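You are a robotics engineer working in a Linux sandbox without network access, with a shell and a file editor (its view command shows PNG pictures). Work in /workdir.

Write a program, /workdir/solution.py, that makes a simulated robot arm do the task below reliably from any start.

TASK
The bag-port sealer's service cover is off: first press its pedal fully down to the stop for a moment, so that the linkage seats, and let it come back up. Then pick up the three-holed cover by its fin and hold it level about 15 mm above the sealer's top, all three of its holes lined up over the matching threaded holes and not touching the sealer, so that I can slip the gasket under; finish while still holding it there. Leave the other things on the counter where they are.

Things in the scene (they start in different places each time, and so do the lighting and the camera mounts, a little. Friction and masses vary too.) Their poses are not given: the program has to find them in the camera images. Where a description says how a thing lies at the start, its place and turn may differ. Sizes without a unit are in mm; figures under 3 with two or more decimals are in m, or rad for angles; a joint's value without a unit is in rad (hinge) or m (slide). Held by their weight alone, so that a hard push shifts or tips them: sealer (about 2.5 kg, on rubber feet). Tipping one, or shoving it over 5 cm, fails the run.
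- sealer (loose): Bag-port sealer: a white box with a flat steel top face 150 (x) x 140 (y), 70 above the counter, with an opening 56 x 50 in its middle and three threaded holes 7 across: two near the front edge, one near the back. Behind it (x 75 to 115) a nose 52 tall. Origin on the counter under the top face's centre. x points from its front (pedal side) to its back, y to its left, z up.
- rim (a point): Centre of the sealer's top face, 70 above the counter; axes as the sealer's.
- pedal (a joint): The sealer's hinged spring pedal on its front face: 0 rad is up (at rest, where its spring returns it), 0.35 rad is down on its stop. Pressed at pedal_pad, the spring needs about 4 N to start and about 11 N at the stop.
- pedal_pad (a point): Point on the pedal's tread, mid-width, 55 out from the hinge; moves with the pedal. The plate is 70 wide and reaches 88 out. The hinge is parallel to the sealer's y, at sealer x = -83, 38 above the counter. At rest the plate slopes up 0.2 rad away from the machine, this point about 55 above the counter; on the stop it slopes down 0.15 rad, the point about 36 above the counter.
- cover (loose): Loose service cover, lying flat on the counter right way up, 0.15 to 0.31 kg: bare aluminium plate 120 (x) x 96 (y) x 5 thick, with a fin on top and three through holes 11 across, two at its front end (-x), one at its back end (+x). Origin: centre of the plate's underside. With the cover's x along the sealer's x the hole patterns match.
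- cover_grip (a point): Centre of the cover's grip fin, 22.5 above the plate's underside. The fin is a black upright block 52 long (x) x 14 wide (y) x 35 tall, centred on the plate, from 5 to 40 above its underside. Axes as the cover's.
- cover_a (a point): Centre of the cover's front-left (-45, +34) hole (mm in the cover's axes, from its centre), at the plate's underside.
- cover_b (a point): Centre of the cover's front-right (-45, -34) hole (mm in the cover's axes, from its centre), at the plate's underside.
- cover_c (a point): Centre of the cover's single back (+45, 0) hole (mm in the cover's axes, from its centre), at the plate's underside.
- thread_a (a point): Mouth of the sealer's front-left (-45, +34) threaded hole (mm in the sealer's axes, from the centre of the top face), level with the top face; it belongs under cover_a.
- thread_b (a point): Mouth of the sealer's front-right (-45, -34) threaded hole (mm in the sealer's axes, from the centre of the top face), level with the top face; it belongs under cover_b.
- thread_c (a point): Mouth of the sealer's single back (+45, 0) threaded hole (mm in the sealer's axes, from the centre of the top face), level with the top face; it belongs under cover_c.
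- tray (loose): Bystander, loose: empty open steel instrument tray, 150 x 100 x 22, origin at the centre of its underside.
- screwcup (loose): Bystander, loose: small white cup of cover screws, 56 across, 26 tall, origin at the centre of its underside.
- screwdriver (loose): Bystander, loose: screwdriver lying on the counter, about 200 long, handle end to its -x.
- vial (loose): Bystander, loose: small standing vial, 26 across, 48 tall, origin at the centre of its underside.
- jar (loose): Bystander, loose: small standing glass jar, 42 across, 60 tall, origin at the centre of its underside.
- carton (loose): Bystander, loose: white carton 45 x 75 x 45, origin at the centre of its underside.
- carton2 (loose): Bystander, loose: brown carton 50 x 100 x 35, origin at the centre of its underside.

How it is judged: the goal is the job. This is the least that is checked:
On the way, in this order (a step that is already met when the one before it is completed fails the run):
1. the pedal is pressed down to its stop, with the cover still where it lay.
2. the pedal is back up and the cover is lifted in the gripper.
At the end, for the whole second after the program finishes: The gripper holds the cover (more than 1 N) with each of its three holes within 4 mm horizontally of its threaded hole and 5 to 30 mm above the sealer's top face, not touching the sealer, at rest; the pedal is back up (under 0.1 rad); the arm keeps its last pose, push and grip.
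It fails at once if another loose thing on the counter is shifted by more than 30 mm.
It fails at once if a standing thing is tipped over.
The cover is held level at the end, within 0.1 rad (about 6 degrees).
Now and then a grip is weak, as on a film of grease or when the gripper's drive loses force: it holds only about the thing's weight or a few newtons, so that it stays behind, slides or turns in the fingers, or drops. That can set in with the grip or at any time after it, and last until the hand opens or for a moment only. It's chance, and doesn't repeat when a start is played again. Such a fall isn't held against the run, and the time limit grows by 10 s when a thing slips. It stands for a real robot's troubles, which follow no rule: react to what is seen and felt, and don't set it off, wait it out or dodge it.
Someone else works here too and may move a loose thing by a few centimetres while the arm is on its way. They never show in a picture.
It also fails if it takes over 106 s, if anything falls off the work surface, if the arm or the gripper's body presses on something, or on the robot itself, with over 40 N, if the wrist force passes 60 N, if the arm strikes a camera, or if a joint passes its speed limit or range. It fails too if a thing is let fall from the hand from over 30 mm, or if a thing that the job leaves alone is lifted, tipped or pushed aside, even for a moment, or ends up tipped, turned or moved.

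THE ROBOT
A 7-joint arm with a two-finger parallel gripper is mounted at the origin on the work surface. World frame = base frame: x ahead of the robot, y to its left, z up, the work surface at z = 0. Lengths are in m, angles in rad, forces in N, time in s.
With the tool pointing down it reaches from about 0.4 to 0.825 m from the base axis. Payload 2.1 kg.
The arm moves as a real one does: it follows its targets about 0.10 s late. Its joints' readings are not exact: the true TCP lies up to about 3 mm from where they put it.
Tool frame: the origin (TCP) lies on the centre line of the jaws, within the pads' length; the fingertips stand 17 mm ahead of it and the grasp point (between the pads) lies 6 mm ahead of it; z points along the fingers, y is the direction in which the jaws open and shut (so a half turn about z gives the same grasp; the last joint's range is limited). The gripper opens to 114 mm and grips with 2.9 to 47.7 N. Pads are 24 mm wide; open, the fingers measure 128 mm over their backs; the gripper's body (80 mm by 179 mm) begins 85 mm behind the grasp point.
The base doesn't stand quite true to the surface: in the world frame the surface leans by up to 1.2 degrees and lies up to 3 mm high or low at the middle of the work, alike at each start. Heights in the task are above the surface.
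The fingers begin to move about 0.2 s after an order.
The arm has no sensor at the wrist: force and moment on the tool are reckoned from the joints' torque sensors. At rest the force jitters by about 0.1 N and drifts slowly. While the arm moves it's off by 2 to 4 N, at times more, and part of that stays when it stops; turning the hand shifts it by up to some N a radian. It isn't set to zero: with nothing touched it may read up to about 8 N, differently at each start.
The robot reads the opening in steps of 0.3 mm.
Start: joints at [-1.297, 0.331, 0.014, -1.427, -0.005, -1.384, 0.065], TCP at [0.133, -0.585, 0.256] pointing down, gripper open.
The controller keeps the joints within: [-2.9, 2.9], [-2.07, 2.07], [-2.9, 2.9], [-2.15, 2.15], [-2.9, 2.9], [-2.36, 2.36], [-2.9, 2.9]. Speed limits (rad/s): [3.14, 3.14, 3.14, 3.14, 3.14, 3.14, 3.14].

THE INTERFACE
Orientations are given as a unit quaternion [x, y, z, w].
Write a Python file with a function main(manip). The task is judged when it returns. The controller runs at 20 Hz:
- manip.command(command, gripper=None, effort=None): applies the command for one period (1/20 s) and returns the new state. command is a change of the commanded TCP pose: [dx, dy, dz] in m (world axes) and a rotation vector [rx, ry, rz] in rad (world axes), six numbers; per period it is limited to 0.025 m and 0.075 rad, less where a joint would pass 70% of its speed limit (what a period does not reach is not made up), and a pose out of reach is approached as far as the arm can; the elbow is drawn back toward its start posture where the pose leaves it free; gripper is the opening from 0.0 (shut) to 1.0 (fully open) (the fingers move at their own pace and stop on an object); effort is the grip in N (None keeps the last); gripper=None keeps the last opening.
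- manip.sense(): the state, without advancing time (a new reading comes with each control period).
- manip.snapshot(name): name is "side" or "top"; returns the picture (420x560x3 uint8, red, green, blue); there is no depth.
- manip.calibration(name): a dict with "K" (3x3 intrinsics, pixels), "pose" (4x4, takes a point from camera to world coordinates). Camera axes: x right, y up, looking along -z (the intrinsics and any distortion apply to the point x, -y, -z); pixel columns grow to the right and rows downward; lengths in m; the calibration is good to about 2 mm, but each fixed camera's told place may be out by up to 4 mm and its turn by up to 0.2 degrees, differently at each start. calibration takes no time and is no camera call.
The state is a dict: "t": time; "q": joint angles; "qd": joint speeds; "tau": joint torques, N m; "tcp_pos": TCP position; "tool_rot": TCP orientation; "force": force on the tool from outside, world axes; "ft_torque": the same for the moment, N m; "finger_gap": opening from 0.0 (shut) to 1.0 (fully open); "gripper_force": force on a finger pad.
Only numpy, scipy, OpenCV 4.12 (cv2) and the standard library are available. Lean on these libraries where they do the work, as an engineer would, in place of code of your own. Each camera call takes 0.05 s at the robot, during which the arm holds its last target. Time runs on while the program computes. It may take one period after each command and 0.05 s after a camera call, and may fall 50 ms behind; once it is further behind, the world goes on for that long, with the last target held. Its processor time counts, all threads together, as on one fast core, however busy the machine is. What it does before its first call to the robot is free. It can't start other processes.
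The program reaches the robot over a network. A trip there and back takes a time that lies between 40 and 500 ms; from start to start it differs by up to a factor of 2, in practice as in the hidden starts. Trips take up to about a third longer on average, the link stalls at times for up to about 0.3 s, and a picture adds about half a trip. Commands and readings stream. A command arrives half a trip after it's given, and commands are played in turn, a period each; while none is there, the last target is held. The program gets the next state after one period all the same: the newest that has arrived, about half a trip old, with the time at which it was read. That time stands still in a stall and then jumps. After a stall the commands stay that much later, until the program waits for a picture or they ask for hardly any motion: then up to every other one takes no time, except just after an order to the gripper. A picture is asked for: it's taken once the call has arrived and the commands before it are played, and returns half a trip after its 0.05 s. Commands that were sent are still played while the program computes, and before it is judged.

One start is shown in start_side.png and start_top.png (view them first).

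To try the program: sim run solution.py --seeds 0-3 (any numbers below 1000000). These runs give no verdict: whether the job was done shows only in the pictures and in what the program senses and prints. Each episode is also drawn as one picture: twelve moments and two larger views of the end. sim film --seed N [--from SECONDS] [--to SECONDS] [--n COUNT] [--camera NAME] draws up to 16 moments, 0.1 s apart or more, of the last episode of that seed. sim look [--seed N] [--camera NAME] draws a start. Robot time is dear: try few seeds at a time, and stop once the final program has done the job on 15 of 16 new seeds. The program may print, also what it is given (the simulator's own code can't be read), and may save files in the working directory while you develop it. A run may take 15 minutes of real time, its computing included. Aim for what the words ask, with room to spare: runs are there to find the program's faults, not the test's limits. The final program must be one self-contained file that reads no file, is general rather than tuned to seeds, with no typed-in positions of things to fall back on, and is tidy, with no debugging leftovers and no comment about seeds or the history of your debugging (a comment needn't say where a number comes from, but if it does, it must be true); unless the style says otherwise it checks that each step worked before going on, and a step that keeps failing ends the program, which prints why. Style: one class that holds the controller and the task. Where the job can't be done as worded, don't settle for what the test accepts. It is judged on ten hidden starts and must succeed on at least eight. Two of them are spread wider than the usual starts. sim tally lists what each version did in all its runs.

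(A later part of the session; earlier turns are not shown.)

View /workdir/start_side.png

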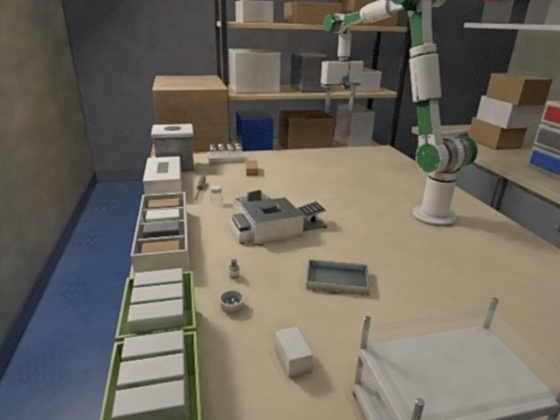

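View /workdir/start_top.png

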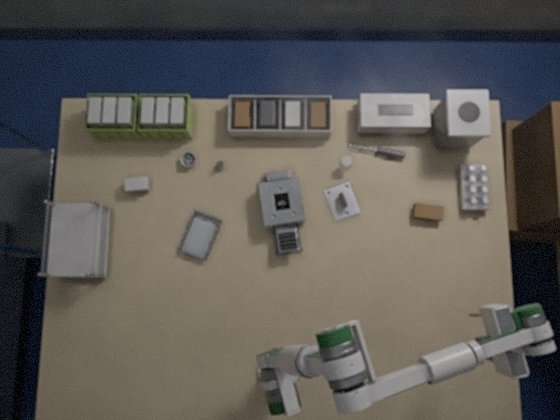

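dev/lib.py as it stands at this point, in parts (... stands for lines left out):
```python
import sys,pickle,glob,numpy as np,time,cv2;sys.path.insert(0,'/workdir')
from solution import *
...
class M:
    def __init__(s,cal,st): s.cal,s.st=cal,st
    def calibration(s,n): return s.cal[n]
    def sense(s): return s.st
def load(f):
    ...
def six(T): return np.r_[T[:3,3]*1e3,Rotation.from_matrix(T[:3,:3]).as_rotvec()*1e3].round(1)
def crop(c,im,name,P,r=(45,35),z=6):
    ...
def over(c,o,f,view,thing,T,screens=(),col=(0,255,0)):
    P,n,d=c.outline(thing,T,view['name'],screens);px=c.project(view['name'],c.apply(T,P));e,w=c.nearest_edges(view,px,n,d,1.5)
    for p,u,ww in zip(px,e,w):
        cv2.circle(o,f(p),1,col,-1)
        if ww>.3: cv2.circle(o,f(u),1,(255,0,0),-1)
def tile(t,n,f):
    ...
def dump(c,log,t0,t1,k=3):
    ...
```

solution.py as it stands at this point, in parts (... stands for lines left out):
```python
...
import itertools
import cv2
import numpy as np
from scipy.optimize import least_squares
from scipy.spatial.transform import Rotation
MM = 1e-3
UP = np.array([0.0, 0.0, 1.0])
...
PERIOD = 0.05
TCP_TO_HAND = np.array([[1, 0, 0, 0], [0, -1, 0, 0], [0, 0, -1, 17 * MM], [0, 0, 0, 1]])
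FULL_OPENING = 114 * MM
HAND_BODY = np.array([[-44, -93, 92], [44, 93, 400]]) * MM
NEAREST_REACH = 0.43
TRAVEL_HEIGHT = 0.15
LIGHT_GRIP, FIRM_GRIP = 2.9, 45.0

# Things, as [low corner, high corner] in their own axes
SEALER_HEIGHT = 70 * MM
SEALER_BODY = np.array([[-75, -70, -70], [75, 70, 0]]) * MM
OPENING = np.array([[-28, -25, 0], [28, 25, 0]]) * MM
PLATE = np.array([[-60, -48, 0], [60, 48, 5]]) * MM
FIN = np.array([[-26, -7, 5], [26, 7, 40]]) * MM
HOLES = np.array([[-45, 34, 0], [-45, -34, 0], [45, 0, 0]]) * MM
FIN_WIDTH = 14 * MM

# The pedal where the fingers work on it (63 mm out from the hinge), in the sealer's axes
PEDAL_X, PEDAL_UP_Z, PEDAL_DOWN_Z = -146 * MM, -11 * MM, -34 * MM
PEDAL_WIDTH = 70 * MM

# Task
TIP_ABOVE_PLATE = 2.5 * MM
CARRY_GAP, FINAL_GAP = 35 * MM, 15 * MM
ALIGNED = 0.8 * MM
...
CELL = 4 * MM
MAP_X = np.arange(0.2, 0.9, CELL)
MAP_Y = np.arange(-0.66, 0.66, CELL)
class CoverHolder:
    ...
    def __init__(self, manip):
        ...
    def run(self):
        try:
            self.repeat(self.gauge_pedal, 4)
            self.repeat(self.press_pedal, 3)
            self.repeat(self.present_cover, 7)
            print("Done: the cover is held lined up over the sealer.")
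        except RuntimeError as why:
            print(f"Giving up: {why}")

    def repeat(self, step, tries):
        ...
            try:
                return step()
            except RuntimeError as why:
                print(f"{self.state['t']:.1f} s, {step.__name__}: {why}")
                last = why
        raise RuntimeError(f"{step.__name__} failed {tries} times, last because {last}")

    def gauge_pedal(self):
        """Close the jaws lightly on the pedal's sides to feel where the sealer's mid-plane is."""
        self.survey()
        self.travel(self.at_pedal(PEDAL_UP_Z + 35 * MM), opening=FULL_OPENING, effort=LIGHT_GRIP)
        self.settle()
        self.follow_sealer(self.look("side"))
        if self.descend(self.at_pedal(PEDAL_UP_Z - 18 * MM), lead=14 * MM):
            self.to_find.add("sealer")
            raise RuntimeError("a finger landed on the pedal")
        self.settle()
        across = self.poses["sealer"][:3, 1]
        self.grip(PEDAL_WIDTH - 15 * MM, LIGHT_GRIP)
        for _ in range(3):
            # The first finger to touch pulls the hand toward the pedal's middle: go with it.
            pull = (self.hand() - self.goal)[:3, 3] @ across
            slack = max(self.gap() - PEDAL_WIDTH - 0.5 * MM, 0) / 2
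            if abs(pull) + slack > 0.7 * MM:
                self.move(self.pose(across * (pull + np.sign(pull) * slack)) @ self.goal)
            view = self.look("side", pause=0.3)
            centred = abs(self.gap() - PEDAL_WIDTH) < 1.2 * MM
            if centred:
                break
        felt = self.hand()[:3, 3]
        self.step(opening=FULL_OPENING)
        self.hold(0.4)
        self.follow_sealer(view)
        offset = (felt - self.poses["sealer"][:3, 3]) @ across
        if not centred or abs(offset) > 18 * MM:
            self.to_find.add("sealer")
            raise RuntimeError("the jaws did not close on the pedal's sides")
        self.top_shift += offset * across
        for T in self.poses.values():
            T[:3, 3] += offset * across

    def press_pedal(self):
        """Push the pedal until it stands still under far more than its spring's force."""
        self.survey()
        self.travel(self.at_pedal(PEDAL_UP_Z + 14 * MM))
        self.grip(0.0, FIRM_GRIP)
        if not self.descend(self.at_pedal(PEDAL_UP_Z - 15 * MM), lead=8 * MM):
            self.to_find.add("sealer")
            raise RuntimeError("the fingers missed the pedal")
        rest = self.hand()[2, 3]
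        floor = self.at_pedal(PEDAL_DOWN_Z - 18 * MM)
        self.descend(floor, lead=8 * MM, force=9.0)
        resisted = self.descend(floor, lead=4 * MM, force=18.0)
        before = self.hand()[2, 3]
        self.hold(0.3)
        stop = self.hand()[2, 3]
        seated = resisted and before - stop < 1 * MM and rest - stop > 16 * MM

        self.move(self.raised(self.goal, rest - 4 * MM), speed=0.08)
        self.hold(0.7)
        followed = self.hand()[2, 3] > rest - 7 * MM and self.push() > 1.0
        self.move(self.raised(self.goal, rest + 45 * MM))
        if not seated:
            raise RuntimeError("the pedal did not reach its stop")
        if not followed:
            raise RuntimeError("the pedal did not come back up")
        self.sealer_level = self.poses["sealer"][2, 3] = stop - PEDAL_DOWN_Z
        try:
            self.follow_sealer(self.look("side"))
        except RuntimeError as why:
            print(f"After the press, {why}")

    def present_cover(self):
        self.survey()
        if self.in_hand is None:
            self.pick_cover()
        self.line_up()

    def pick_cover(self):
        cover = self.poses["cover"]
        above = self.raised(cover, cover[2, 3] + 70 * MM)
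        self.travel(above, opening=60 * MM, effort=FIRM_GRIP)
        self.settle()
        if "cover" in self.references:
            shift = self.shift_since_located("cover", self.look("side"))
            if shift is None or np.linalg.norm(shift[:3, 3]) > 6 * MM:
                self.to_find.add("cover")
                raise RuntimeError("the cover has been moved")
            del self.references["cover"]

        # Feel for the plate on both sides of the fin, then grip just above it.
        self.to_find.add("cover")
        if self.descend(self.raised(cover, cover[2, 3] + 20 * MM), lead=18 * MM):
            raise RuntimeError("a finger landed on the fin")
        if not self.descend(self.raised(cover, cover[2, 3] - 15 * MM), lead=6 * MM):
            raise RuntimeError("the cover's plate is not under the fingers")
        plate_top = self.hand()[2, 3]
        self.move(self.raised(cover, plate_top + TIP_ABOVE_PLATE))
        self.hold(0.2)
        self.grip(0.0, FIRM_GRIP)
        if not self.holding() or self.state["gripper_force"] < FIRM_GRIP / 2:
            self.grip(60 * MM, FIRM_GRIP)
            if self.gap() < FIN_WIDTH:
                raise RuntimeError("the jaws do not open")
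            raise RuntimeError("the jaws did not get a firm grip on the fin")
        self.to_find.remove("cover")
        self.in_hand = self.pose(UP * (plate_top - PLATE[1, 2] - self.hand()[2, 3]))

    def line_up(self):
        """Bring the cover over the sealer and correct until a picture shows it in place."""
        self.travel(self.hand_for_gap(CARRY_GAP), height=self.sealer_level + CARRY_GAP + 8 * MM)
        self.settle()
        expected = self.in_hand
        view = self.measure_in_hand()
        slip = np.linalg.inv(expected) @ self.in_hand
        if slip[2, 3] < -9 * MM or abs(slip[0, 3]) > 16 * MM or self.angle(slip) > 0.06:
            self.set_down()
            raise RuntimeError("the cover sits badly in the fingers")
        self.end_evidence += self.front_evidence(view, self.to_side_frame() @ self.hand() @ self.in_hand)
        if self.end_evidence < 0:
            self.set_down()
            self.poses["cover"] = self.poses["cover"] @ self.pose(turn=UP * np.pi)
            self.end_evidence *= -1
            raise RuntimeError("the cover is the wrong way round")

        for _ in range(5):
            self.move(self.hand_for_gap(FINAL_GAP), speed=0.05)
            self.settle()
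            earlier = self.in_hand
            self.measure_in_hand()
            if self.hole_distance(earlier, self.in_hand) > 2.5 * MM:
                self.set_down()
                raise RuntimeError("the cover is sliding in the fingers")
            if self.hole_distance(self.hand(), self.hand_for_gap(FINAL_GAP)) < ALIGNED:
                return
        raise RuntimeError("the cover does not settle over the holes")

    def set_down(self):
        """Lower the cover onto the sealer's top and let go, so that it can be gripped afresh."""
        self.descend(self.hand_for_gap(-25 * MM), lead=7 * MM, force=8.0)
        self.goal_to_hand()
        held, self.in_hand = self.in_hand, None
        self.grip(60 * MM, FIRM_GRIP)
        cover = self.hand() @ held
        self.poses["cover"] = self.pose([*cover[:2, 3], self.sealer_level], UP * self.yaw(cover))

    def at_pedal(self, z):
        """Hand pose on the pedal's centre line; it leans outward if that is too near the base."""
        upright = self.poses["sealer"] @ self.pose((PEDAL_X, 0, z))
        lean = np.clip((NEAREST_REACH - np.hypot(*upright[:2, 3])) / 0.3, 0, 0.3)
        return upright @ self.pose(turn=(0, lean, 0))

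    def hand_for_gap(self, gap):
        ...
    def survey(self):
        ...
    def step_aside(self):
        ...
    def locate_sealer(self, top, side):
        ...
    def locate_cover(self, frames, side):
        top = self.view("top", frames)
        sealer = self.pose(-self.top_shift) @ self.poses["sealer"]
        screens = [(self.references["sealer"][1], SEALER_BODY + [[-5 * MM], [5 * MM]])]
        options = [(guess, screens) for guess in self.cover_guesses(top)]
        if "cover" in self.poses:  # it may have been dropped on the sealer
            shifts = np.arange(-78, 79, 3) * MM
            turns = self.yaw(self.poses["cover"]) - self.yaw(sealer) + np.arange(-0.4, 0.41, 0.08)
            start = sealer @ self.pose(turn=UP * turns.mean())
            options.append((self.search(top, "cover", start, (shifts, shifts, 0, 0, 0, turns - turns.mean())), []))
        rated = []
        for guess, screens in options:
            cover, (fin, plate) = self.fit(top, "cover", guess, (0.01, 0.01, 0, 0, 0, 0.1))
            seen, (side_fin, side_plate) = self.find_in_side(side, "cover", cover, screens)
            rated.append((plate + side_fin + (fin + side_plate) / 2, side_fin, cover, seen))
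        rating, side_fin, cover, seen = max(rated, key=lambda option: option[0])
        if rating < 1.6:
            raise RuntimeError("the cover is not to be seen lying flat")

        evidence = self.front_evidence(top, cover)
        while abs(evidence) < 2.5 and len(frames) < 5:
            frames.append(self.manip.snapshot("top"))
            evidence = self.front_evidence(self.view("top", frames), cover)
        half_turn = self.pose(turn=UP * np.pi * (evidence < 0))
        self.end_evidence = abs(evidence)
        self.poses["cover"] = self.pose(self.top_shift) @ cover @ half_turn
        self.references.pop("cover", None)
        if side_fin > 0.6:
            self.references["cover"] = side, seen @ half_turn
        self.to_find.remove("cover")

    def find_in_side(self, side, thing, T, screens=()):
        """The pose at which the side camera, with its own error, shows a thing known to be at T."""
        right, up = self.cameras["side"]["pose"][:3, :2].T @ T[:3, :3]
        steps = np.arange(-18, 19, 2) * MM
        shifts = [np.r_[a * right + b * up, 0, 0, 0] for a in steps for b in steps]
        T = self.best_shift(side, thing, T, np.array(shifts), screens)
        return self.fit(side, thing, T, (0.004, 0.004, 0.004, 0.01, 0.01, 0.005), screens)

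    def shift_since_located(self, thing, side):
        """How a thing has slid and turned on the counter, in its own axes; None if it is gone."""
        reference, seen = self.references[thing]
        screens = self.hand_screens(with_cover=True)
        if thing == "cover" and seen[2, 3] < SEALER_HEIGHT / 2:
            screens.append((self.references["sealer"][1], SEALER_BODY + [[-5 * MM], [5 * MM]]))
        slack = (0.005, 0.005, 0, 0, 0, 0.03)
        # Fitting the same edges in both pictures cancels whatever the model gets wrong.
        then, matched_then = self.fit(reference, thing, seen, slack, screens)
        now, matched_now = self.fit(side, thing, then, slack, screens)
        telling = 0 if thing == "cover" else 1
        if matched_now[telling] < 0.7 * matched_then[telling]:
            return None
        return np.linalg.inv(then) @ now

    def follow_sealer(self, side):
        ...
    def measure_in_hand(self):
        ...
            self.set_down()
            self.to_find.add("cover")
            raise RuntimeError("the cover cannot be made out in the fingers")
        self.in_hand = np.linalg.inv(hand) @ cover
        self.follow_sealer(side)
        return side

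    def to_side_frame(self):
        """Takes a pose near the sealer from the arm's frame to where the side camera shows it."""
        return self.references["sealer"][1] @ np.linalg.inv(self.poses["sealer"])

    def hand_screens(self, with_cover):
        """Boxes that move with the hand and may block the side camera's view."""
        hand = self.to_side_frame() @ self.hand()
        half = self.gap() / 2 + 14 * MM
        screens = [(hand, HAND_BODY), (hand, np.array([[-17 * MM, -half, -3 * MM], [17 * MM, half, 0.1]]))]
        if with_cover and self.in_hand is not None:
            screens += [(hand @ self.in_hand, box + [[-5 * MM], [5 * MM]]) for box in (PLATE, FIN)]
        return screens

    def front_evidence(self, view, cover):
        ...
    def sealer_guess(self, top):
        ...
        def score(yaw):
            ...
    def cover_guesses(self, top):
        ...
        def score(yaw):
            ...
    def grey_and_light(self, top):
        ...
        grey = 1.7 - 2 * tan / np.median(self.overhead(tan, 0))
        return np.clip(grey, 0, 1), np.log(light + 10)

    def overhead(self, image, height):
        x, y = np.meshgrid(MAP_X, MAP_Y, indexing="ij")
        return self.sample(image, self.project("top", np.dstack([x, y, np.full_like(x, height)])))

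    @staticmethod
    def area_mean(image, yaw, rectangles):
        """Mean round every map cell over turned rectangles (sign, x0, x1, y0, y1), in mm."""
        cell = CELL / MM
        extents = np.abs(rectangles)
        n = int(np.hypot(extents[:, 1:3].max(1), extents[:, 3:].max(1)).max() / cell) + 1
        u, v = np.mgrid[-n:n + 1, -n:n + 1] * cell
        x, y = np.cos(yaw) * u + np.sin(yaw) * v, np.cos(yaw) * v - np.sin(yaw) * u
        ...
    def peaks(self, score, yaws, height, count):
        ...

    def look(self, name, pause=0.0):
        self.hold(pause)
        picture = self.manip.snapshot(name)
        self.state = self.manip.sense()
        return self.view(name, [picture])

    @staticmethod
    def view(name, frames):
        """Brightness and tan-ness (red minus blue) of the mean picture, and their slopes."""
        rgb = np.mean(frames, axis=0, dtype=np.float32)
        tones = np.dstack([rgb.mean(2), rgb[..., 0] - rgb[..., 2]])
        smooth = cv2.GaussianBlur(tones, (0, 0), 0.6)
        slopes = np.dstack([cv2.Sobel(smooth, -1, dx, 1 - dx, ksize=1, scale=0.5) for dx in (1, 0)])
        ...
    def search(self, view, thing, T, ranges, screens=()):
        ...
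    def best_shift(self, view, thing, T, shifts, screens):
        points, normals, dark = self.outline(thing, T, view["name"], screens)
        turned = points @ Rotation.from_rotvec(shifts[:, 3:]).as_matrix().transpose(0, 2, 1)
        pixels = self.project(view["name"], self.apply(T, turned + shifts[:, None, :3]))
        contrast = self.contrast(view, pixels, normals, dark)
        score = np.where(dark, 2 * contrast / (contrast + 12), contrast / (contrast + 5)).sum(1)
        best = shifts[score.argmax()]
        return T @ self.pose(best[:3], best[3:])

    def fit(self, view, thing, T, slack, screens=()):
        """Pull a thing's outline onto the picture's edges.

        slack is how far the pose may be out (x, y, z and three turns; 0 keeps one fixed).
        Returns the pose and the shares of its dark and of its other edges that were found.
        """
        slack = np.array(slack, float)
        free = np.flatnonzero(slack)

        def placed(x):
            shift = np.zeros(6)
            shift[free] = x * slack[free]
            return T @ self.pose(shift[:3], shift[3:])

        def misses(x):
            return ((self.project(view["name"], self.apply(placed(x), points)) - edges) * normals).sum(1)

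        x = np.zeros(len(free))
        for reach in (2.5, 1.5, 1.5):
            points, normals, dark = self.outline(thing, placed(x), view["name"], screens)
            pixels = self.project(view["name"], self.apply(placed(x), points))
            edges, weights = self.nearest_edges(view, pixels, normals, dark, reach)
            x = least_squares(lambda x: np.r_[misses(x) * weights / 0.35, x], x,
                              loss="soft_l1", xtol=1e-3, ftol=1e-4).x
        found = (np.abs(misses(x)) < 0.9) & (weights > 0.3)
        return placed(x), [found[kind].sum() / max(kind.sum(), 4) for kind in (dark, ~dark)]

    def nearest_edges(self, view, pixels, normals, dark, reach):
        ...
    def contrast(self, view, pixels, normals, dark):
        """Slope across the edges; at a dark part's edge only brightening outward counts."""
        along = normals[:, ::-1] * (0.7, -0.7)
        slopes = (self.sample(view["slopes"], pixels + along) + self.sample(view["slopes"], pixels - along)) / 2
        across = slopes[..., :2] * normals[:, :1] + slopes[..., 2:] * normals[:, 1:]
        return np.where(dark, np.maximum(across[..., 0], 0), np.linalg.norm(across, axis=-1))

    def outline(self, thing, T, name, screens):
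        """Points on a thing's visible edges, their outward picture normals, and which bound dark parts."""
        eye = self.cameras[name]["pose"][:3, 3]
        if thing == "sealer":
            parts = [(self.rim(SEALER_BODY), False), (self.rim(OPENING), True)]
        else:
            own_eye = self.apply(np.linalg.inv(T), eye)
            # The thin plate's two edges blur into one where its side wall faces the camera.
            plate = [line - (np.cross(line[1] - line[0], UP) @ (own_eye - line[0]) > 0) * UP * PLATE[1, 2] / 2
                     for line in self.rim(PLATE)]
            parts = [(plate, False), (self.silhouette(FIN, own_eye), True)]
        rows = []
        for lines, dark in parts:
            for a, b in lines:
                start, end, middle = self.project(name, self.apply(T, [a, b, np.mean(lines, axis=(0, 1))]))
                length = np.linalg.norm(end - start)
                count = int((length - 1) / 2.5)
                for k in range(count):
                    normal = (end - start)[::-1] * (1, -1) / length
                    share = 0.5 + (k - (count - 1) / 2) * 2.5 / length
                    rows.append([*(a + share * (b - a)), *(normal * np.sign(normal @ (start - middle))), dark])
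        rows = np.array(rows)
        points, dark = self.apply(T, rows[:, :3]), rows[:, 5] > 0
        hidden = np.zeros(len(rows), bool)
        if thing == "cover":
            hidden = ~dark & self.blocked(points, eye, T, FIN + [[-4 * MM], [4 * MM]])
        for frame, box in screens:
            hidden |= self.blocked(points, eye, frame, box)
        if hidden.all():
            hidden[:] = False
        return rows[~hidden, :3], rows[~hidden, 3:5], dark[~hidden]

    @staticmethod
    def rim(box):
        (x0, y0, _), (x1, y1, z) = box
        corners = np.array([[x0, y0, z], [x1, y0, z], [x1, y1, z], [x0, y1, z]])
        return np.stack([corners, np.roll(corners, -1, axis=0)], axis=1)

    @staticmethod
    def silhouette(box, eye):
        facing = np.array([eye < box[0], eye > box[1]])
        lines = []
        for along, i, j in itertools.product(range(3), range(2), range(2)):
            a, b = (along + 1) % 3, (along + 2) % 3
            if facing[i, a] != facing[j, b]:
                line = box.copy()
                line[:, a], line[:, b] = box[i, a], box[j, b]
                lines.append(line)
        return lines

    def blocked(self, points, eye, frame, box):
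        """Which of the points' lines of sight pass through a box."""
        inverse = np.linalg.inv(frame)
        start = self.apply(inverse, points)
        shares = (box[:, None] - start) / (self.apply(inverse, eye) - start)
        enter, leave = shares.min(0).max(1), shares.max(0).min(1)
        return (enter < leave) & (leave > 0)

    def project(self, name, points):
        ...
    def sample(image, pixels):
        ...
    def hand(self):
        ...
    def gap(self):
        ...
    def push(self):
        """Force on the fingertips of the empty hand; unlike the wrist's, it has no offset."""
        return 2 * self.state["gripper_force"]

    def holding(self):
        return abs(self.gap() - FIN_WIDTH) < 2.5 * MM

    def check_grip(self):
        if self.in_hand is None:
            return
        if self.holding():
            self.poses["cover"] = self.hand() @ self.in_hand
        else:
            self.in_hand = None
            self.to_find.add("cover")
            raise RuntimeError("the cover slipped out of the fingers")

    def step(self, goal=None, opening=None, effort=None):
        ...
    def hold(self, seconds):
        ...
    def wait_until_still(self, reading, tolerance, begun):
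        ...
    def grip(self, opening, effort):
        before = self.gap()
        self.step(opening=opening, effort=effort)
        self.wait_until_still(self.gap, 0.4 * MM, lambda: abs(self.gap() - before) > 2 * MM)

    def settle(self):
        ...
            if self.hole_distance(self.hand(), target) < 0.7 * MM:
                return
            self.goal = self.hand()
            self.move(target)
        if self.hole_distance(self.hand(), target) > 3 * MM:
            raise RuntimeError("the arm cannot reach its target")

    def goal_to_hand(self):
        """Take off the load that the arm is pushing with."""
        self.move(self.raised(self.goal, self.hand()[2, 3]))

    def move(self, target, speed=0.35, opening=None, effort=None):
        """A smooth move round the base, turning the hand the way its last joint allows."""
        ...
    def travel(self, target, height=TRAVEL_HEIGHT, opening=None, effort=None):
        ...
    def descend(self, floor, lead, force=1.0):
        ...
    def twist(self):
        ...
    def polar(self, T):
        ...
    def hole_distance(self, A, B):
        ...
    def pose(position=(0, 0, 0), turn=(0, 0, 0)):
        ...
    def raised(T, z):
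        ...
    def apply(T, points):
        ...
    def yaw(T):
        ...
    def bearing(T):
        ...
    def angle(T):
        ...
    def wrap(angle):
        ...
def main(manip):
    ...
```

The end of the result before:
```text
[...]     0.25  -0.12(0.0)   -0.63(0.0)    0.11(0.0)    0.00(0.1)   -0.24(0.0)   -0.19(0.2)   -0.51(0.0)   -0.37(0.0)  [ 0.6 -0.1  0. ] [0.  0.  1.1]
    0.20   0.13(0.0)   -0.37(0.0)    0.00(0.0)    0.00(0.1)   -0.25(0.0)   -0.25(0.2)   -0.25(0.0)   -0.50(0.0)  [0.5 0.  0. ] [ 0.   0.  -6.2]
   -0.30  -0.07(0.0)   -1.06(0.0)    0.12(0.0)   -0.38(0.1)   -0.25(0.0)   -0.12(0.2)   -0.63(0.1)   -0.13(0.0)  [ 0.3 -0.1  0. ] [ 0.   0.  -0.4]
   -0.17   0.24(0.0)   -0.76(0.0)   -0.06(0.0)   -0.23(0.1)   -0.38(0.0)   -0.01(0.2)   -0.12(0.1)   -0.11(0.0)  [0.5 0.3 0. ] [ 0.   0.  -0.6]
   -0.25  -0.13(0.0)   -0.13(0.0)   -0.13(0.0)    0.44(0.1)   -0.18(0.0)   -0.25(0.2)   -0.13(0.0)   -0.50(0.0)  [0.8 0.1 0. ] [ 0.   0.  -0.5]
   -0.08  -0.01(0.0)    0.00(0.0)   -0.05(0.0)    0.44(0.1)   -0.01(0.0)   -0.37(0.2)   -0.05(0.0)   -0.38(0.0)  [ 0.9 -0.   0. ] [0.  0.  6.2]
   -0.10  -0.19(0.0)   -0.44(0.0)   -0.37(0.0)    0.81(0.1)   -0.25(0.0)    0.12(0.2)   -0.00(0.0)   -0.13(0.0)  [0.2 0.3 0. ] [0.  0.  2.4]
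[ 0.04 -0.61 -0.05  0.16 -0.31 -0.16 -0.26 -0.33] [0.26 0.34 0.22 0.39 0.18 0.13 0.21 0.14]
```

```bash
cd /workdir; cat > dev/v9.py <<'E'
from lib import *
t=[]
for f in ('r_27176_a','r_25679_a'):
    c,log,pics=load(f)
    for p in [p for p in pics if p['name']=='side' and p['in_hand'] is not None][-2:]:
        c.state=p['state'];c.poses=p['poses'];c.in_hand=p['in_hand'];c.references={k:(None,v) for k,v in p['seen'].items()}
        v=c.view('side',[p['im']]);hand=c.to_side_frame()@c.hand();sc=c.hand_screens(False)
        C,q=c.fit(v,'cover',hand@c.in_hand,(.005,0,.005,0,.05,0),sc);C,q=c.fit(v,'cover',C,(.005,0,.005,0,.05,0),sc)
        print(six(np.linalg.inv(hand)@C),six(np.linalg.inv(c.poses['sealer'])@p['seen']['sealer']))
        o,ff=crop(c,p['im'],'side',C[:3,3],(42,30),11);over(c,o,ff,v,'cover',C,sc);over(c,o,ff,v,'sealer',p['seen']['sealer'],c.hand_screens(True),(0,255,255));t.append(o)
        for h in c.project('side',c.apply(C,HOLES+UP*.005)): cv2.drawMarker(o,ff(h),(255,255,0),0,9)
tile(t,2,'/tmp/a.png')
E
python3 dev/v9.py
```

View /tmp/a.png

```text
[ -5.4   0.   -6.5   0.  -20.9   0. ] [ -2.   -0.4  -5.9 -16.6  13.5  -2.4]
[ -5.6   0.   -6.2   0.  -18.    0. ] [ -2.   -0.4  -5.9 -16.6  13.5  -2.4]
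[ -4.6  -0.  -10.4   0.   -3.7   0. ] [ 7.8  8.8  4.8 -8.3  2.2  3.6]
[-4.1 -0.  -9.3  0.  -2.1 -0. ] [ 7.8  8.8  4.8 -8.3  2.2  3.6]
```

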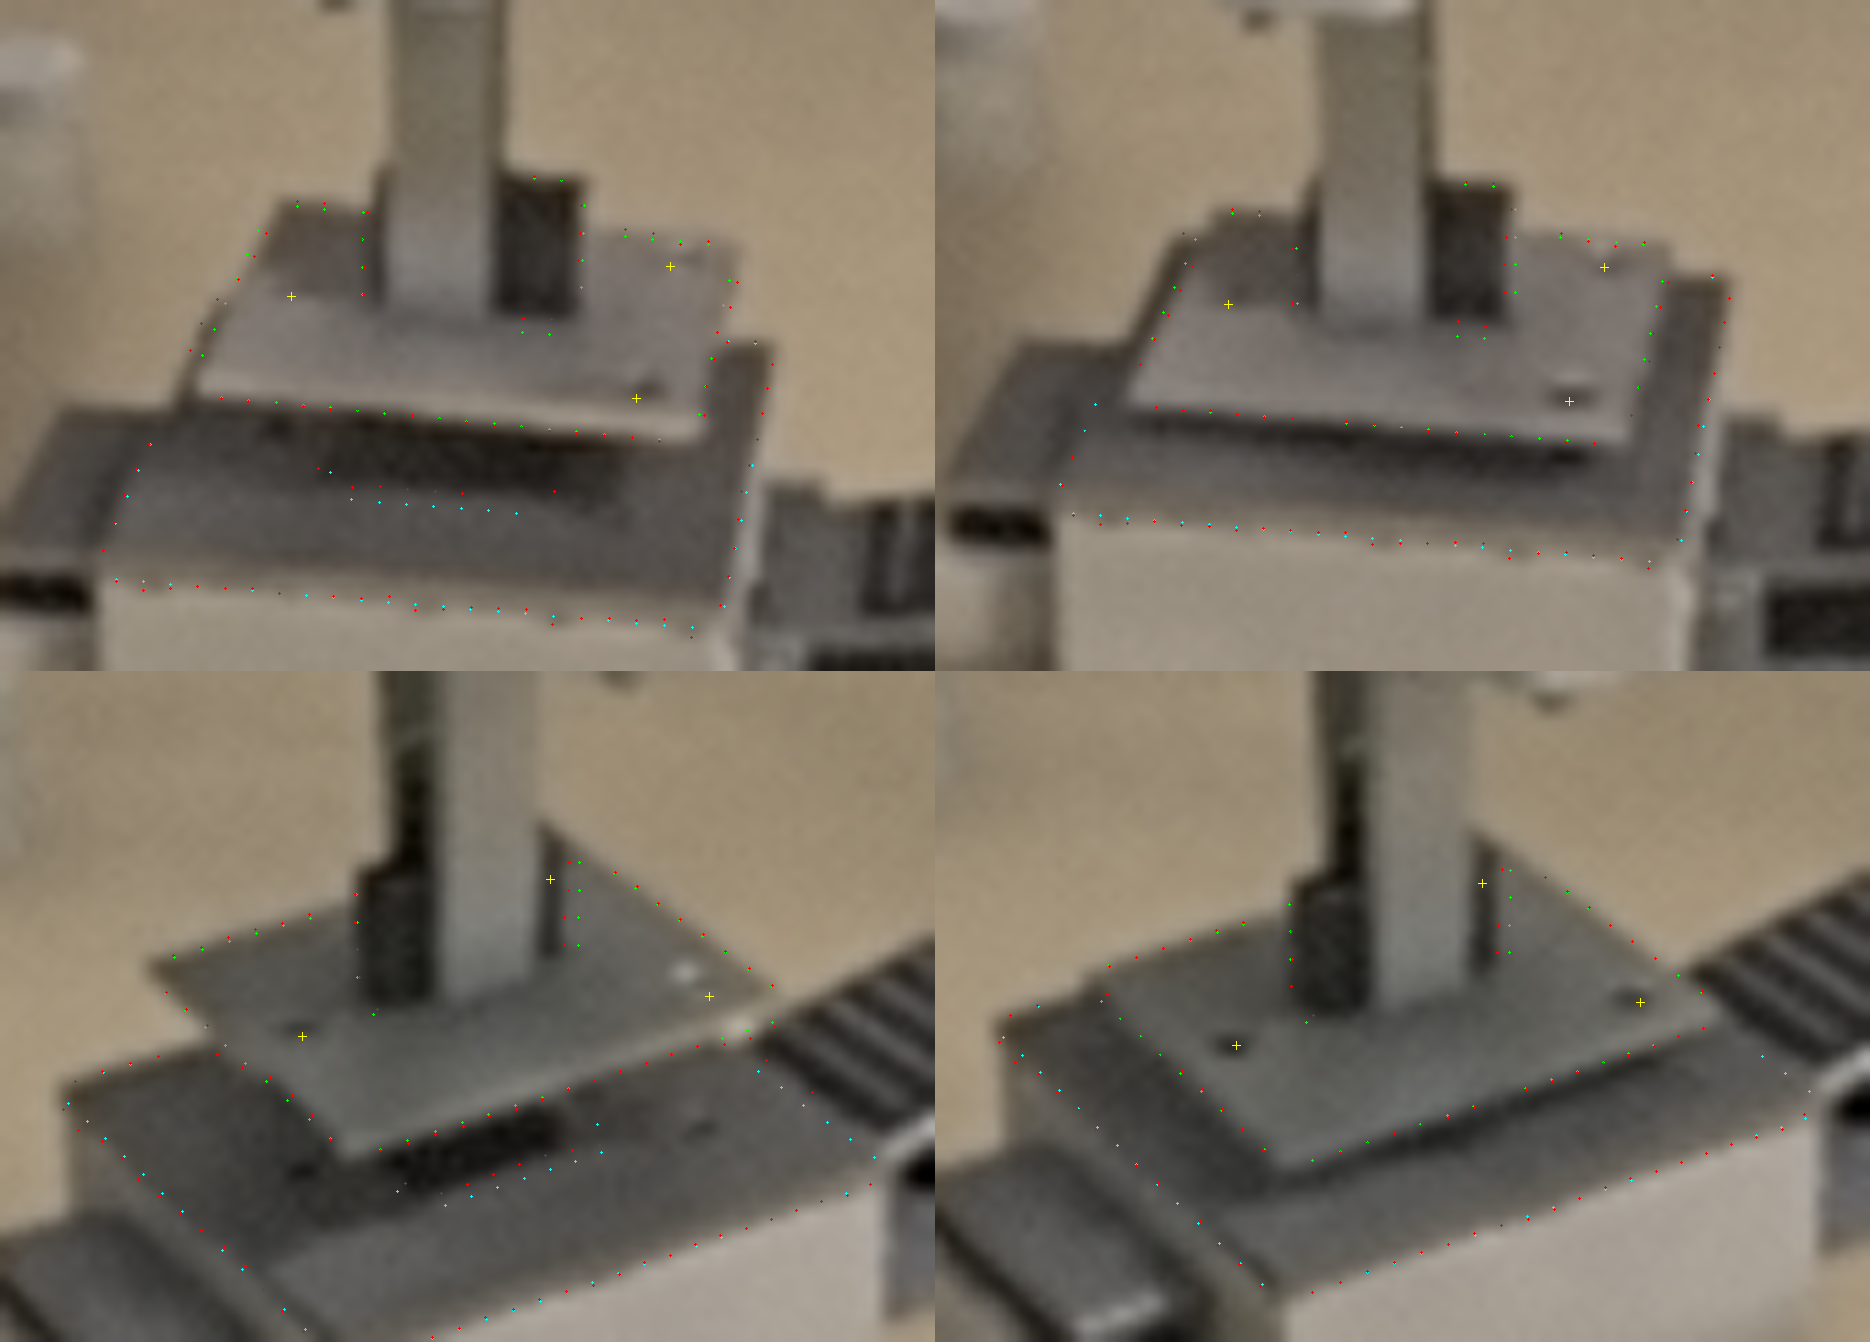

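```bash
cd /workdir; cp solution.py dev/sol_a.py; python3 - <<'E'
import re
s=open('solution.py').read()
def sub(start,end,new):
    global s
    i=s.index(start);j=s.index(end,i);s=s[:i]+new+s[j:]
def rep(a,b):
    global s
    assert s.count(a)==1,(a,s.count(a));s=s.replace(a,b)

rep('''            self.repeat(self.gauge_pedal, 4)
            self.repeat(self.press_pedal, 3)
''','''            self.repeat(self.press_pedal, 4)
            self.repeat(self.gauge_pedal, 3)
''')
sub('    def gauge_pedal(self)','    def present_cover','''    def press_pedal(self):
        """Push the pedal until it stands still under far more than its spring's force."""
        self.survey()
        self.travel(self.at_pedal(PEDAL_UP_Z + 25 * MM), opening=0.0, effort=LIGHT_GRIP * 5)
        self.settle()
        self.check_unmoved("sealer", self.look("side"))
        self.to_find.add("sealer")
        if not self.descend(self.at_pedal(PEDAL_UP_Z - 15 * MM), lead=10 * MM):
            raise RuntimeError("the fingers missed the pedal")
        rest = self.hand()[2, 3]
        self.descend(self.raised(self.goal, rest - 16 * MM), lead=8 * MM, force=12.0)
        resisted = self.descend(self.raised(self.goal, rest - 36 * MM), lead=3 * MM, force=17.0)
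        stop = self.hand()[2, 3]
        self.ease_off()
        self.hold(0.3)
        seated = resisted and stop - self.hand()[2, 3] < 1 * MM and rest - stop > 16 * MM

        self.move(self.raised(self.goal, rest - 4 * MM), speed=0.08)
        self.wait_until_still(self.push, 1.0, lambda: self.hand()[2, 3] > rest - 6 * MM)
        followed = self.push() > 1.0
        self.move(self.raised(self.goal, rest + 15 * MM))
        if not seated:
            raise RuntimeError("the pedal did not reach its stop")
        if not followed:
            raise RuntimeError("the pedal did not come back up")
        self.to_find.remove("sealer")
        self.sealer_level = self.poses["sealer"][2, 3] = stop - PEDAL_DOWN_Z

    def gauge_pedal(self):
        """Close the jaws lightly on the pedal's sides to learn the top camera's sideways error."""
        self.survey()
        self.travel(self.at_pedal(PEDAL_UP_Z + 15 * MM))
        self.grip(FULL_OPENING, LIGHT_GRIP)
        self.to_find |= {"sealer", "cover"}
        if self.descend(self.at_pedal(PEDAL_UP_Z - 16 * MM), lead=14 * MM):
            raise RuntimeError("a finger landed on the pedal")
        self.grip(PEDAL_WIDTH - 15 * MM, LIGHT_GRIP)
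        before = self.poses["sealer"]
        across = before[:3, 1]
        for _ in range(3):
            # The first finger to touch pulls the hand toward the pedal's middle: go with it.
            pull = (self.hand() - self.goal)[:3, 3] @ across
            slack = max(self.gap() - PEDAL_WIDTH - 0.5 * MM, 0) / 2
            self.move(self.pose(across * (pull + np.sign(pull) * slack)) @ self.goal)
            self.hold(0.8)
            centred = abs(self.gap() - PEDAL_WIDTH) < 0.8 * MM
            if centred:
                break
        felt = self.hand()[:3, 3]
        self.step(opening=FULL_OPENING)
        self.hold(0.5)
        if not centred:
            raise RuntimeError("the jaws did not close on the pedal's sides")

        self.survey()
        sealer = self.poses["sealer"]
        offset = (felt - sealer[:3, 3]) @ sealer[:3, 1]
        if self.hole_distance(before, sealer) > 8 * MM or abs(offset) > 18 * MM:
            raise RuntimeError("the sealer has been moved")
        correction = offset * sealer[:3, 1]
        self.top_shift += correction
        for T in self.poses.values():
            T[:3, 3] += correction

''')
sub('    def pick_cover(self)','    def at_pedal','''    def pick_cover(self):
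        cover = self.poses["cover"]
        self.travel(self.raised(cover, cover[2, 3] + 65 * MM), opening=60 * MM, effort=FIRM_GRIP)
        self.settle()
        if "cover" in self.references:
            self.check_unmoved("cover", self.look("side"))
            del self.references["cover"]

        # Feel for the plate on both sides of the fin, then grip just above it.
        self.to_find.add("cover")
        if self.descend(self.raised(cover, cover[2, 3] + 20 * MM), lead=18 * MM):
            raise RuntimeError("a finger landed on the fin")
        if not self.descend(self.raised(cover, cover[2, 3] - 15 * MM), lead=5 * MM):
            raise RuntimeError("the cover's plate is not under the fingers")
        plate_top = self.hand()[2, 3]
        self.move(self.raised(self.goal, plate_top + TIP_ABOVE_PLATE))
        self.hold(0.2)
        for _ in range(3):
            self.grip(0.0, FIRM_GRIP)
            self.hold(0.2)
            if self.holding() and self.firm():
                self.to_find.remove("cover")
                self.in_hand = self.pose(UP * (plate_top - PLATE[1, 2] - self.hand()[2, 3]))
                return
            missed = not self.holding()
            self.grip(50 * MM, FIRM_GRIP)
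            if missed:
                break
        raise RuntimeError("the jaws did not get a firm grip on the fin")

    def line_up(self):
        """Bring the cover over the sealer and correct until a picture shows it in place."""
        carry = self.hand_for_gap(CARRY_GAP)
        self.travel(carry, height=carry[2, 3])
        self.settle()
        side = self.measure_in_hand()
        self.end_evidence += self.front_evidence(side, self.to_side_frame() @ self.hand() @ self.in_hand)
        if self.end_evidence < 0:
            self.set_down()
            self.poses["cover"] = self.poses["cover"] @ self.pose(turn=UP * np.pi)
            self.end_evidence *= -1
            raise RuntimeError("the cover is the wrong way round")

        for count in range(5):
            self.move(self.hand_for_gap(FINAL_GAP), speed=0.06)
            self.settle()
            earlier = self.in_hand
            self.measure_in_hand()
            if self.hole_distance(earlier, self.in_hand) < 2 * MM:
                if self.hole_distance(self.hand(), self.hand_for_gap(FINAL_GAP)) < ALIGNED:
                    return
            elif count > 0:
                self.set_down()
                raise RuntimeError("the cover is sliding in the fingers")
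        raise RuntimeError("the cover does not settle over the holes")

    def set_down(self):
        """Lower the cover onto the sealer's top and let go, so that it can be gripped afresh."""
        self.descend(self.hand_for_gap(-25 * MM), lead=7 * MM, force=8.0)
        self.ease_off()
        held, self.in_hand = self.in_hand, None
        self.grip(60 * MM, FIRM_GRIP)
        cover = self.hand() @ held
        self.poses["cover"] = self.pose([*cover[:2, 3], self.sealer_level], UP * self.yaw(cover))

''')
rep('LIGHT_GRIP * 5','FIRM_GRIP')
sub('    def shift_since_located','    def to_side_frame','''    def check_unmoved(self, thing, side):
        """Compare a thing with the side picture taken when it was located."""
        reference, seen = self.references[thing]
        screens = self.hand_screens(with_cover=True)
        if thing == "cover":
            screens += self.sealer_screens(seen)
        slack = (0.01, 0.01, 0, 0, 0, 0.05)
        # Fitting the same edges in both pictures cancels whatever the model gets wrong.
        then, found_then = self.fit(reference, thing, seen, slack, screens)
        now, found_now = self.fit(side, thing, then, slack, screens)
        telling = 0 if thing == "cover" else 1
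        if self.hole_distance(then, now) > 8 * MM or found_now[telling] < 0.65 * found_then[telling]:
            self.to_find.add(thing)
            raise RuntimeError(f"the {thing} has been moved")

    def measure_in_hand(self):
        """Measure the three ways the cover can vary between the jaws: along, up and pitch."""
        side = self.look("side")
        self.check_grip()
        hand = self.to_side_frame() @ self.hand()
        screens = self.hand_screens(with_cover=False)
        ranges = (np.arange(-24, 25, 2) * MM, 0, np.arange(-26, 13, 2) * MM, 0, np.arange(-0.5, 0.51, 0.05), 0)
        cover = self.search(side, "cover", hand @ self.in_hand, ranges, screens)
        cover, (fin, plate) = self.fit(side, "cover", cover, (0.005, 0, 0.005, 0, 0.05, 0), screens)
        self.in_hand = np.linalg.inv(hand) @ cover
        self.check_unmoved("sealer", side)
        self.step()
        along, _, below = self.in_hand[:3, 3]
        if fin + plate < 0.9 or abs(along) > 16 * MM or below < -17 * MM or self.angle(self.in_hand) > 0.07:
            self.set_down()
            raise RuntimeError("the cover sits badly in the fingers")
        if not self.firm():
            self.set_down()
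            raise RuntimeError("the grip has gone weak")
        return side

    def sealer_screens(self, cover):
        """The sealer as something that may block the side camera's view of a cover on the counter."""
        if cover[2, 3] > SEALER_HEIGHT / 2:
            return []
        return [(self.references["sealer"][1], SEALER_BODY + MARGIN)]

''')
rep('''        screens = [(self.references["sealer"][1], SEALER_BODY + [[-5 * MM], [5 * MM]])]
        options = [(guess, screens) for guess in self.cover_guesses(top)]
''','''        guesses = self.cover_guesses(top)
''')
rep('''            options.append((self.search(top, "cover", start, (shifts, shifts, 0, 0, 0, turns - turns.mean())), []))
''','''            guesses.append(self.search(top, "cover", start, (shifts, shifts, 0, 0, 0, turns - turns.mean())))
''')
rep('for guess, screens in options:','for guess in guesses:')
rep('self.find_in_side(side, "cover", cover, screens)','self.find_in_side(side, "cover", cover, self.sealer_screens(cover))')
rep('box + [[-5 * MM], [5 * MM]]','box + MARGIN')
rep('FIN_WIDTH = 14 * MM\n','''FIN_WIDTH = 14 * MM
STEEL_THICKNESS = 6 * MM  # of the sealer's top, as seen in the side pictures
MARGIN = np.array([[-5], [5]]) * MM
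''')
rep('(0.004, 0.004, 0.004, 0.01, 0.01, 0.005)','(0.004, 0.004, 0.004, 0.015, 0.01, 0.008)')
rep('    def goal_to_hand(self)','    def ease_off(self)')
rep('''    def check_grip(self):''','''    def firm(self):
        return self.state["gripper_force"] > FIRM_GRIP / 2

    def check_grip(self):''')
rep('''        before = self.gap()
        self.step(opening=opening, effort=effort)
        self.wait_until_still(self.gap, 0.4 * MM, lambda: abs(self.gap() - before) > 2 * MM)''',
'''        before = abs(self.gap() - opening)
        self.step(opening=opening, effort=effort)
        self.wait_until_still(self.gap, 0.4 * MM, lambda: abs(self.gap() - opening) < max(before - 5 * MM, 1 * MM))''')
# edge model
rep('points, normals, dark = self.outline(thing, T, view["name"], screens)','points, normals, dark, _ = self.outline(thing, T, view["name"], screens)')
rep('points, normals, dark = self.outline(thing, placed(x), view["name"], screens)','points, normals, dark, doubt = self.outline(thing, placed(x), view["name"], screens)')
rep('misses(x) * weights / 0.35','misses(x) * weights / np.hypot(0.3, 2 * doubt)')
rep('(np.abs(misses(x)) < 0.9)','(np.abs(misses(x)) < 0.9 + doubt / 2)')
sub('    def outline(self','    @staticmethod\n    def silhouette','''    def outline(self, thing, T, name, screens):
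        """Points on a thing's visible edges, with their outward normals in the picture,
        whether they bound a dark part, and how many pixels their place is in doubt."""
        eye = self.cameras[name]["pose"][:3, 3]
        own_eye = self.apply(np.linalg.inv(T), eye)
        if thing == "sealer":
            parts = [(self.rim(SEALER_BODY, STEEL_THICKNESS, own_eye, 1), False),
                     (self.rim(OPENING, STEEL_THICKNESS, own_eye, -1), True)]
            if name == "side":
                near = np.sign(own_eye[1]) * SEALER_BODY[1, 1]
                corners = [(np.array([[x, near, -10 * MM], [x, near, -58 * MM]]), 0) for x in SEALER_BODY[:, 0]]
                parts.append((corners, False))
        else:
            parts = [(self.rim(PLATE, PLATE[1, 2], own_eye, 1), False),
                     ([(line, 0) for line in self.silhouette(FIN_SEEN, own_eye)], True)]
        rows = []
        for edges, dark in parts:
            centre = np.mean([line for line, _ in edges], axis=(0, 1))
            for (a, b), half_wall in edges:
                start, end, middle, above = self.project(name, self.apply(T, [a, b, centre, a + UP * half_wall]))
                length = np.linalg.norm(end - start)
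                count = int((length - 1) / 2.5)
                for k in range(count):
                    normal = (end - start)[::-1] * (1, -1) / length
                    normal *= np.sign(normal @ (start - middle))
                    share = 0.5 + (k - (count - 1) / 2) * 2.5 / length
                    rows.append([*(a + share * (b - a)), *normal, dark, abs((above - start) @ normal)])
        rows = np.array(rows)
        points = self.apply(T, rows[:, :3])
        hidden = np.zeros(len(rows), bool)
        if thing == "cover":
            hidden = (rows[:, 5] == 0) & self.blocked(points, eye, T, FIN + MARGIN)
        for frame, box in screens:
            hidden |= self.blocked(points, eye, frame, box)
        if not hidden.all():
            rows = rows[~hidden]
        return rows[:, :3], rows[:, 3:5], rows[:, 5] > 0, rows[:, 6]

    @staticmethod
    def rim(box, thickness, eye, outward):
        """The upper edges of a plate (outward 1) or of a hole in it (-1), as (line, half wall).

        Where the thin wall faces the camera, the edge may show anywhere from its top to its
        bottom, depending on the light; the line is then put half way down.
        """
        (x0, y0, _), (x1, y1, z) = box
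        corners = np.array([[x0, y0, z], [x1, y0, z], [x1, y1, z], [x0, y1, z]])
        edges = []
        for a, b in zip(corners, np.roll(corners, -1, axis=0)):
            half_wall = thickness / 2 if outward * np.cross(b - a, UP) @ (eye - a) > 0 else 0
            edges.append((np.array([a, b]) - UP * half_wall, half_wall))
        return edges

''')
rep('HOLES = np','FIN_SEEN = np.array([[-24.5, -5.5, 5.5], [24.5, 5.5, 39]]) * MM  # its dark shape looks smaller than it is\nHOLES = np')
open('solution.py','w').write(s)
E
sed -i 's/P,n,d=c.outline/P,n,d,_=c.outline/' dev/lib.py
cat > dev/v10.py <<'E'
from lib import *
import solution
t=[];R={}
for f in sorted(glob.glob('data/p0*')):
    cal,ims,st=pickle.load(open(f,'rb'));m=M(cal,st);m.snapshot=lambda n:ims[n][0];c=CoverHolder(m);side=c.view('side',ims['side']);c.locate_sealer(c.view('top',ims['top']),side);c.locate_cover(list(ims['top']),side)
    C=c.poses['cover'];sc=c.sealer_screens(C);T,q=c.find_in_side(side,'cover',C,sc)
    T,q=c.fit(side,'cover',T,(.004,.004,.004,.02,.02,.02),sc)
    P,n,d,db=c.outline('cover',T,'side',sc);px=c.project('side',c.apply(T,P));e,w=c.nearest_edges(side,px,n,d,2.);r=((e-px)*n).sum(1)
    mm=np.linalg.norm(T[:3,3]-cal['side']['pose'][:3,3])/392*1e3
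    vert=d&(np.abs(n[:,0])>.85)&(P[:,2]>.007)&(P[:,2]<.038)
    print(f[-9:],np.array(q),round(c.end_evidence,1),'yaw',round(c.yaw(C),2),'mm/px',round(mm,1),'fin L,R,top,base',np.array([np.median(r[k]) if k.any() else np.nan for k in (vert&(n[:,0]<0),vert&(n[:,0]>0),d&(P[:,2]>.0385),d&(P[:,2]<.006))])*mm,'plate',np.array([np.median(r[k]) if k.any() else np.nan for k in (~d&(db==0),~d&(db>0))])*mm,six(np.linalg.inv(c.poses['sealer'])@c.references['sealer'][1]))
    o,ff=crop(c,ims['side'][0],'side',T[:3,3]+UP*.01,(37,24),5);over(c,o,ff,side,'cover',T,sc);t.append(o)
tile(t,5,'/tmp/a.png')
E
python3 dev/v10.py
```

View /tmp/a.png

```text
54233.pkl [0.78 1.  ] 6.6 yaw -2.24 mm/px 3.7 fin L,R,top,base [-0.91 -0.23  0.23 -7.09] plate [-0.46 -0.23] [ 4.7 -5.7  1.  30.6 -4.1  6.7]
41426.pkl [1. 1.] 6.1 yaw 2.25 mm/px 3.8 fin L,R,top,base [ 0.   -0.48  0.   -0.48] plate [0.24 0.96] [-4.5  2.6 -1.8 27.   5.2 20.6]
25405.pkl [0.9  0.96] 6.5 yaw -2.07 mm/px 3.5 fin L,R,top,base [ 0.    0.44  0.66 -3.98] plate [0.   0.44] [ 2.7  0.6 -3.2 22.   6.9 -0.3]
25745.pkl [1.   0.95] 6.4 yaw 2.49 mm/px 3.8 fin L,R,top,base [-0.24  0.24  0.24  1.65] plate [ 0.   -0.71] [ 5.8  6.8 -7.  28.3 -2.1 14.9]
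26209.pkl [0.96 0.93] 7.5 yaw 1.71 mm/px 2.3 fin L,R,top,base [0.43 0.   0.57 0.43] plate [0.   1.72] [-2.   4.1 -2.1 28.5 11.3  7. ]
26383.pkl [1.   0.98] 2.5 yaw -3.01 mm/px 2.6 fin L,R,top,base [0.64 0.16 0.16 0.32] plate [ 0.   -1.45] [ 9.5  3.2 -0.9 20.4  1.9 17. ]
26486.pkl [0.83 0.96] 4.9 yaw -1.65 mm/px 2.5 fin L,R,top,base [-0.78  0.    0.    0.94] plate [ 0.   -0.31] [  1.7   4.8 -10.3  22.6   2.5   2.3]
26568.pkl [1. 1.] 8.0 yaw -0.36 mm/px 2.4 fin L,R,top,base [-0.59  0.    0.   -0.59] plate [0.   1.48] [ 3.7 -0.7 -6.  25.9  3.2  9.8]
26648.pkl [1. 1.] 3.5 yaw 2.59 mm/px 4.0 fin L,R,top,base [0.25 0.   0.25 0.75] plate [0. 0.] [-0.3  2.8 -8.7 19.5  7.3  9.4]
26813.pkl [0.92 0.92] 7.2 yaw -0.73 mm/px 3.7 fin L,R,top,base [-0.23 -0.93  0.23 -0.47] plate [-0.47  0.93] [ 4.5 -7.5 -5.1 26.6  0.4  6.1]
27587.pkl [1. 1.] 3.7 yaw -3.03 mm/px 2.7 fin L,R,top,base [-0.67  0.33  0.33 -0.33] plate [0.  1.5] [ 0.7  5.1 -4.2 34.1 -1.4 24.8]
27638.pkl [1. 1.] 5.3 yaw -1.66 mm/px 3.5 fin L,R,top,base [ 0.87 -0.43  0.43 -0.87] plate [ 0.   -0.43] [  2.5 -10.2  -3.8  11.5   3.7  10. ]
27974.pkl [1. 1.] 4.5 yaw -2.59 mm/px 3.8 fin L,R,top,base [0.48 0.24 0.   1.91] plate [0.   0.24] [-0.6  3.4 -2.8 19.9 -2.6 -1. ]
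28719.pkl [1.   0.97] 6.4 yaw -1.13 mm/px 2.3 fin L,R,top,base [0.28 0.28 0.28 0.  ] plate [0.   1.99] [ 6.4 -1.3  0.4 28.  -3.3 -3.4]
28773.pkl [1. 1.] 6.1 yaw 1.42 mm/px 2.5 fin L,R,top,base [0.31 0.   0.   0.62] plate [ 0.31 -0.31] [ 0.   0.8  2.  24.6 -1.1 -1.5]
28833.pkl [1.   0.96] 5.6 yaw -0.17 mm/px 2.4 fin L,R,top,base [-0.15  0.46  0.    0.  ] plate [ 0.   -0.76] [ 3.8 -1.7 -1.1 30.7 23.1  2.2]
29008.pkl [1. 1.] 5.5 yaw 0.91 mm/px 3.6 fin L,R,top,base [-0.45  0.45  0.68  0.  ] plate [0.   0.45] [-4.  -3.3 -1.8 24.1 11.3  5.8]
29244.pkl [0.75 1.  ] 6.1 yaw -1.99 mm/px 3.7 fin L,R,top,base [-0.23 -3.66  0.23 -3.89] plate [0. 0.] [ 0.8  5.1 -6.  21.4  4.4 18.6]
29374.pkl [1.   0.93] 2.9 yaw -0.34 mm/px 2.3 fin L,R,top,base [ 0.14  0.    0.28 -0.28] plate [0.14 1.41] [ 1.6  5.7 -2.5 31.9 -6.7  7.6]
29489.pkl [1. 1.] 5.6 yaw 2.23 mm/px 2.4 fin L,R,top,base [ 0.3   0.    0.15 -0.15] plate [0.   2.08] [ 7.4 -4.1 -0.9 20.   1.4  6.5]
```

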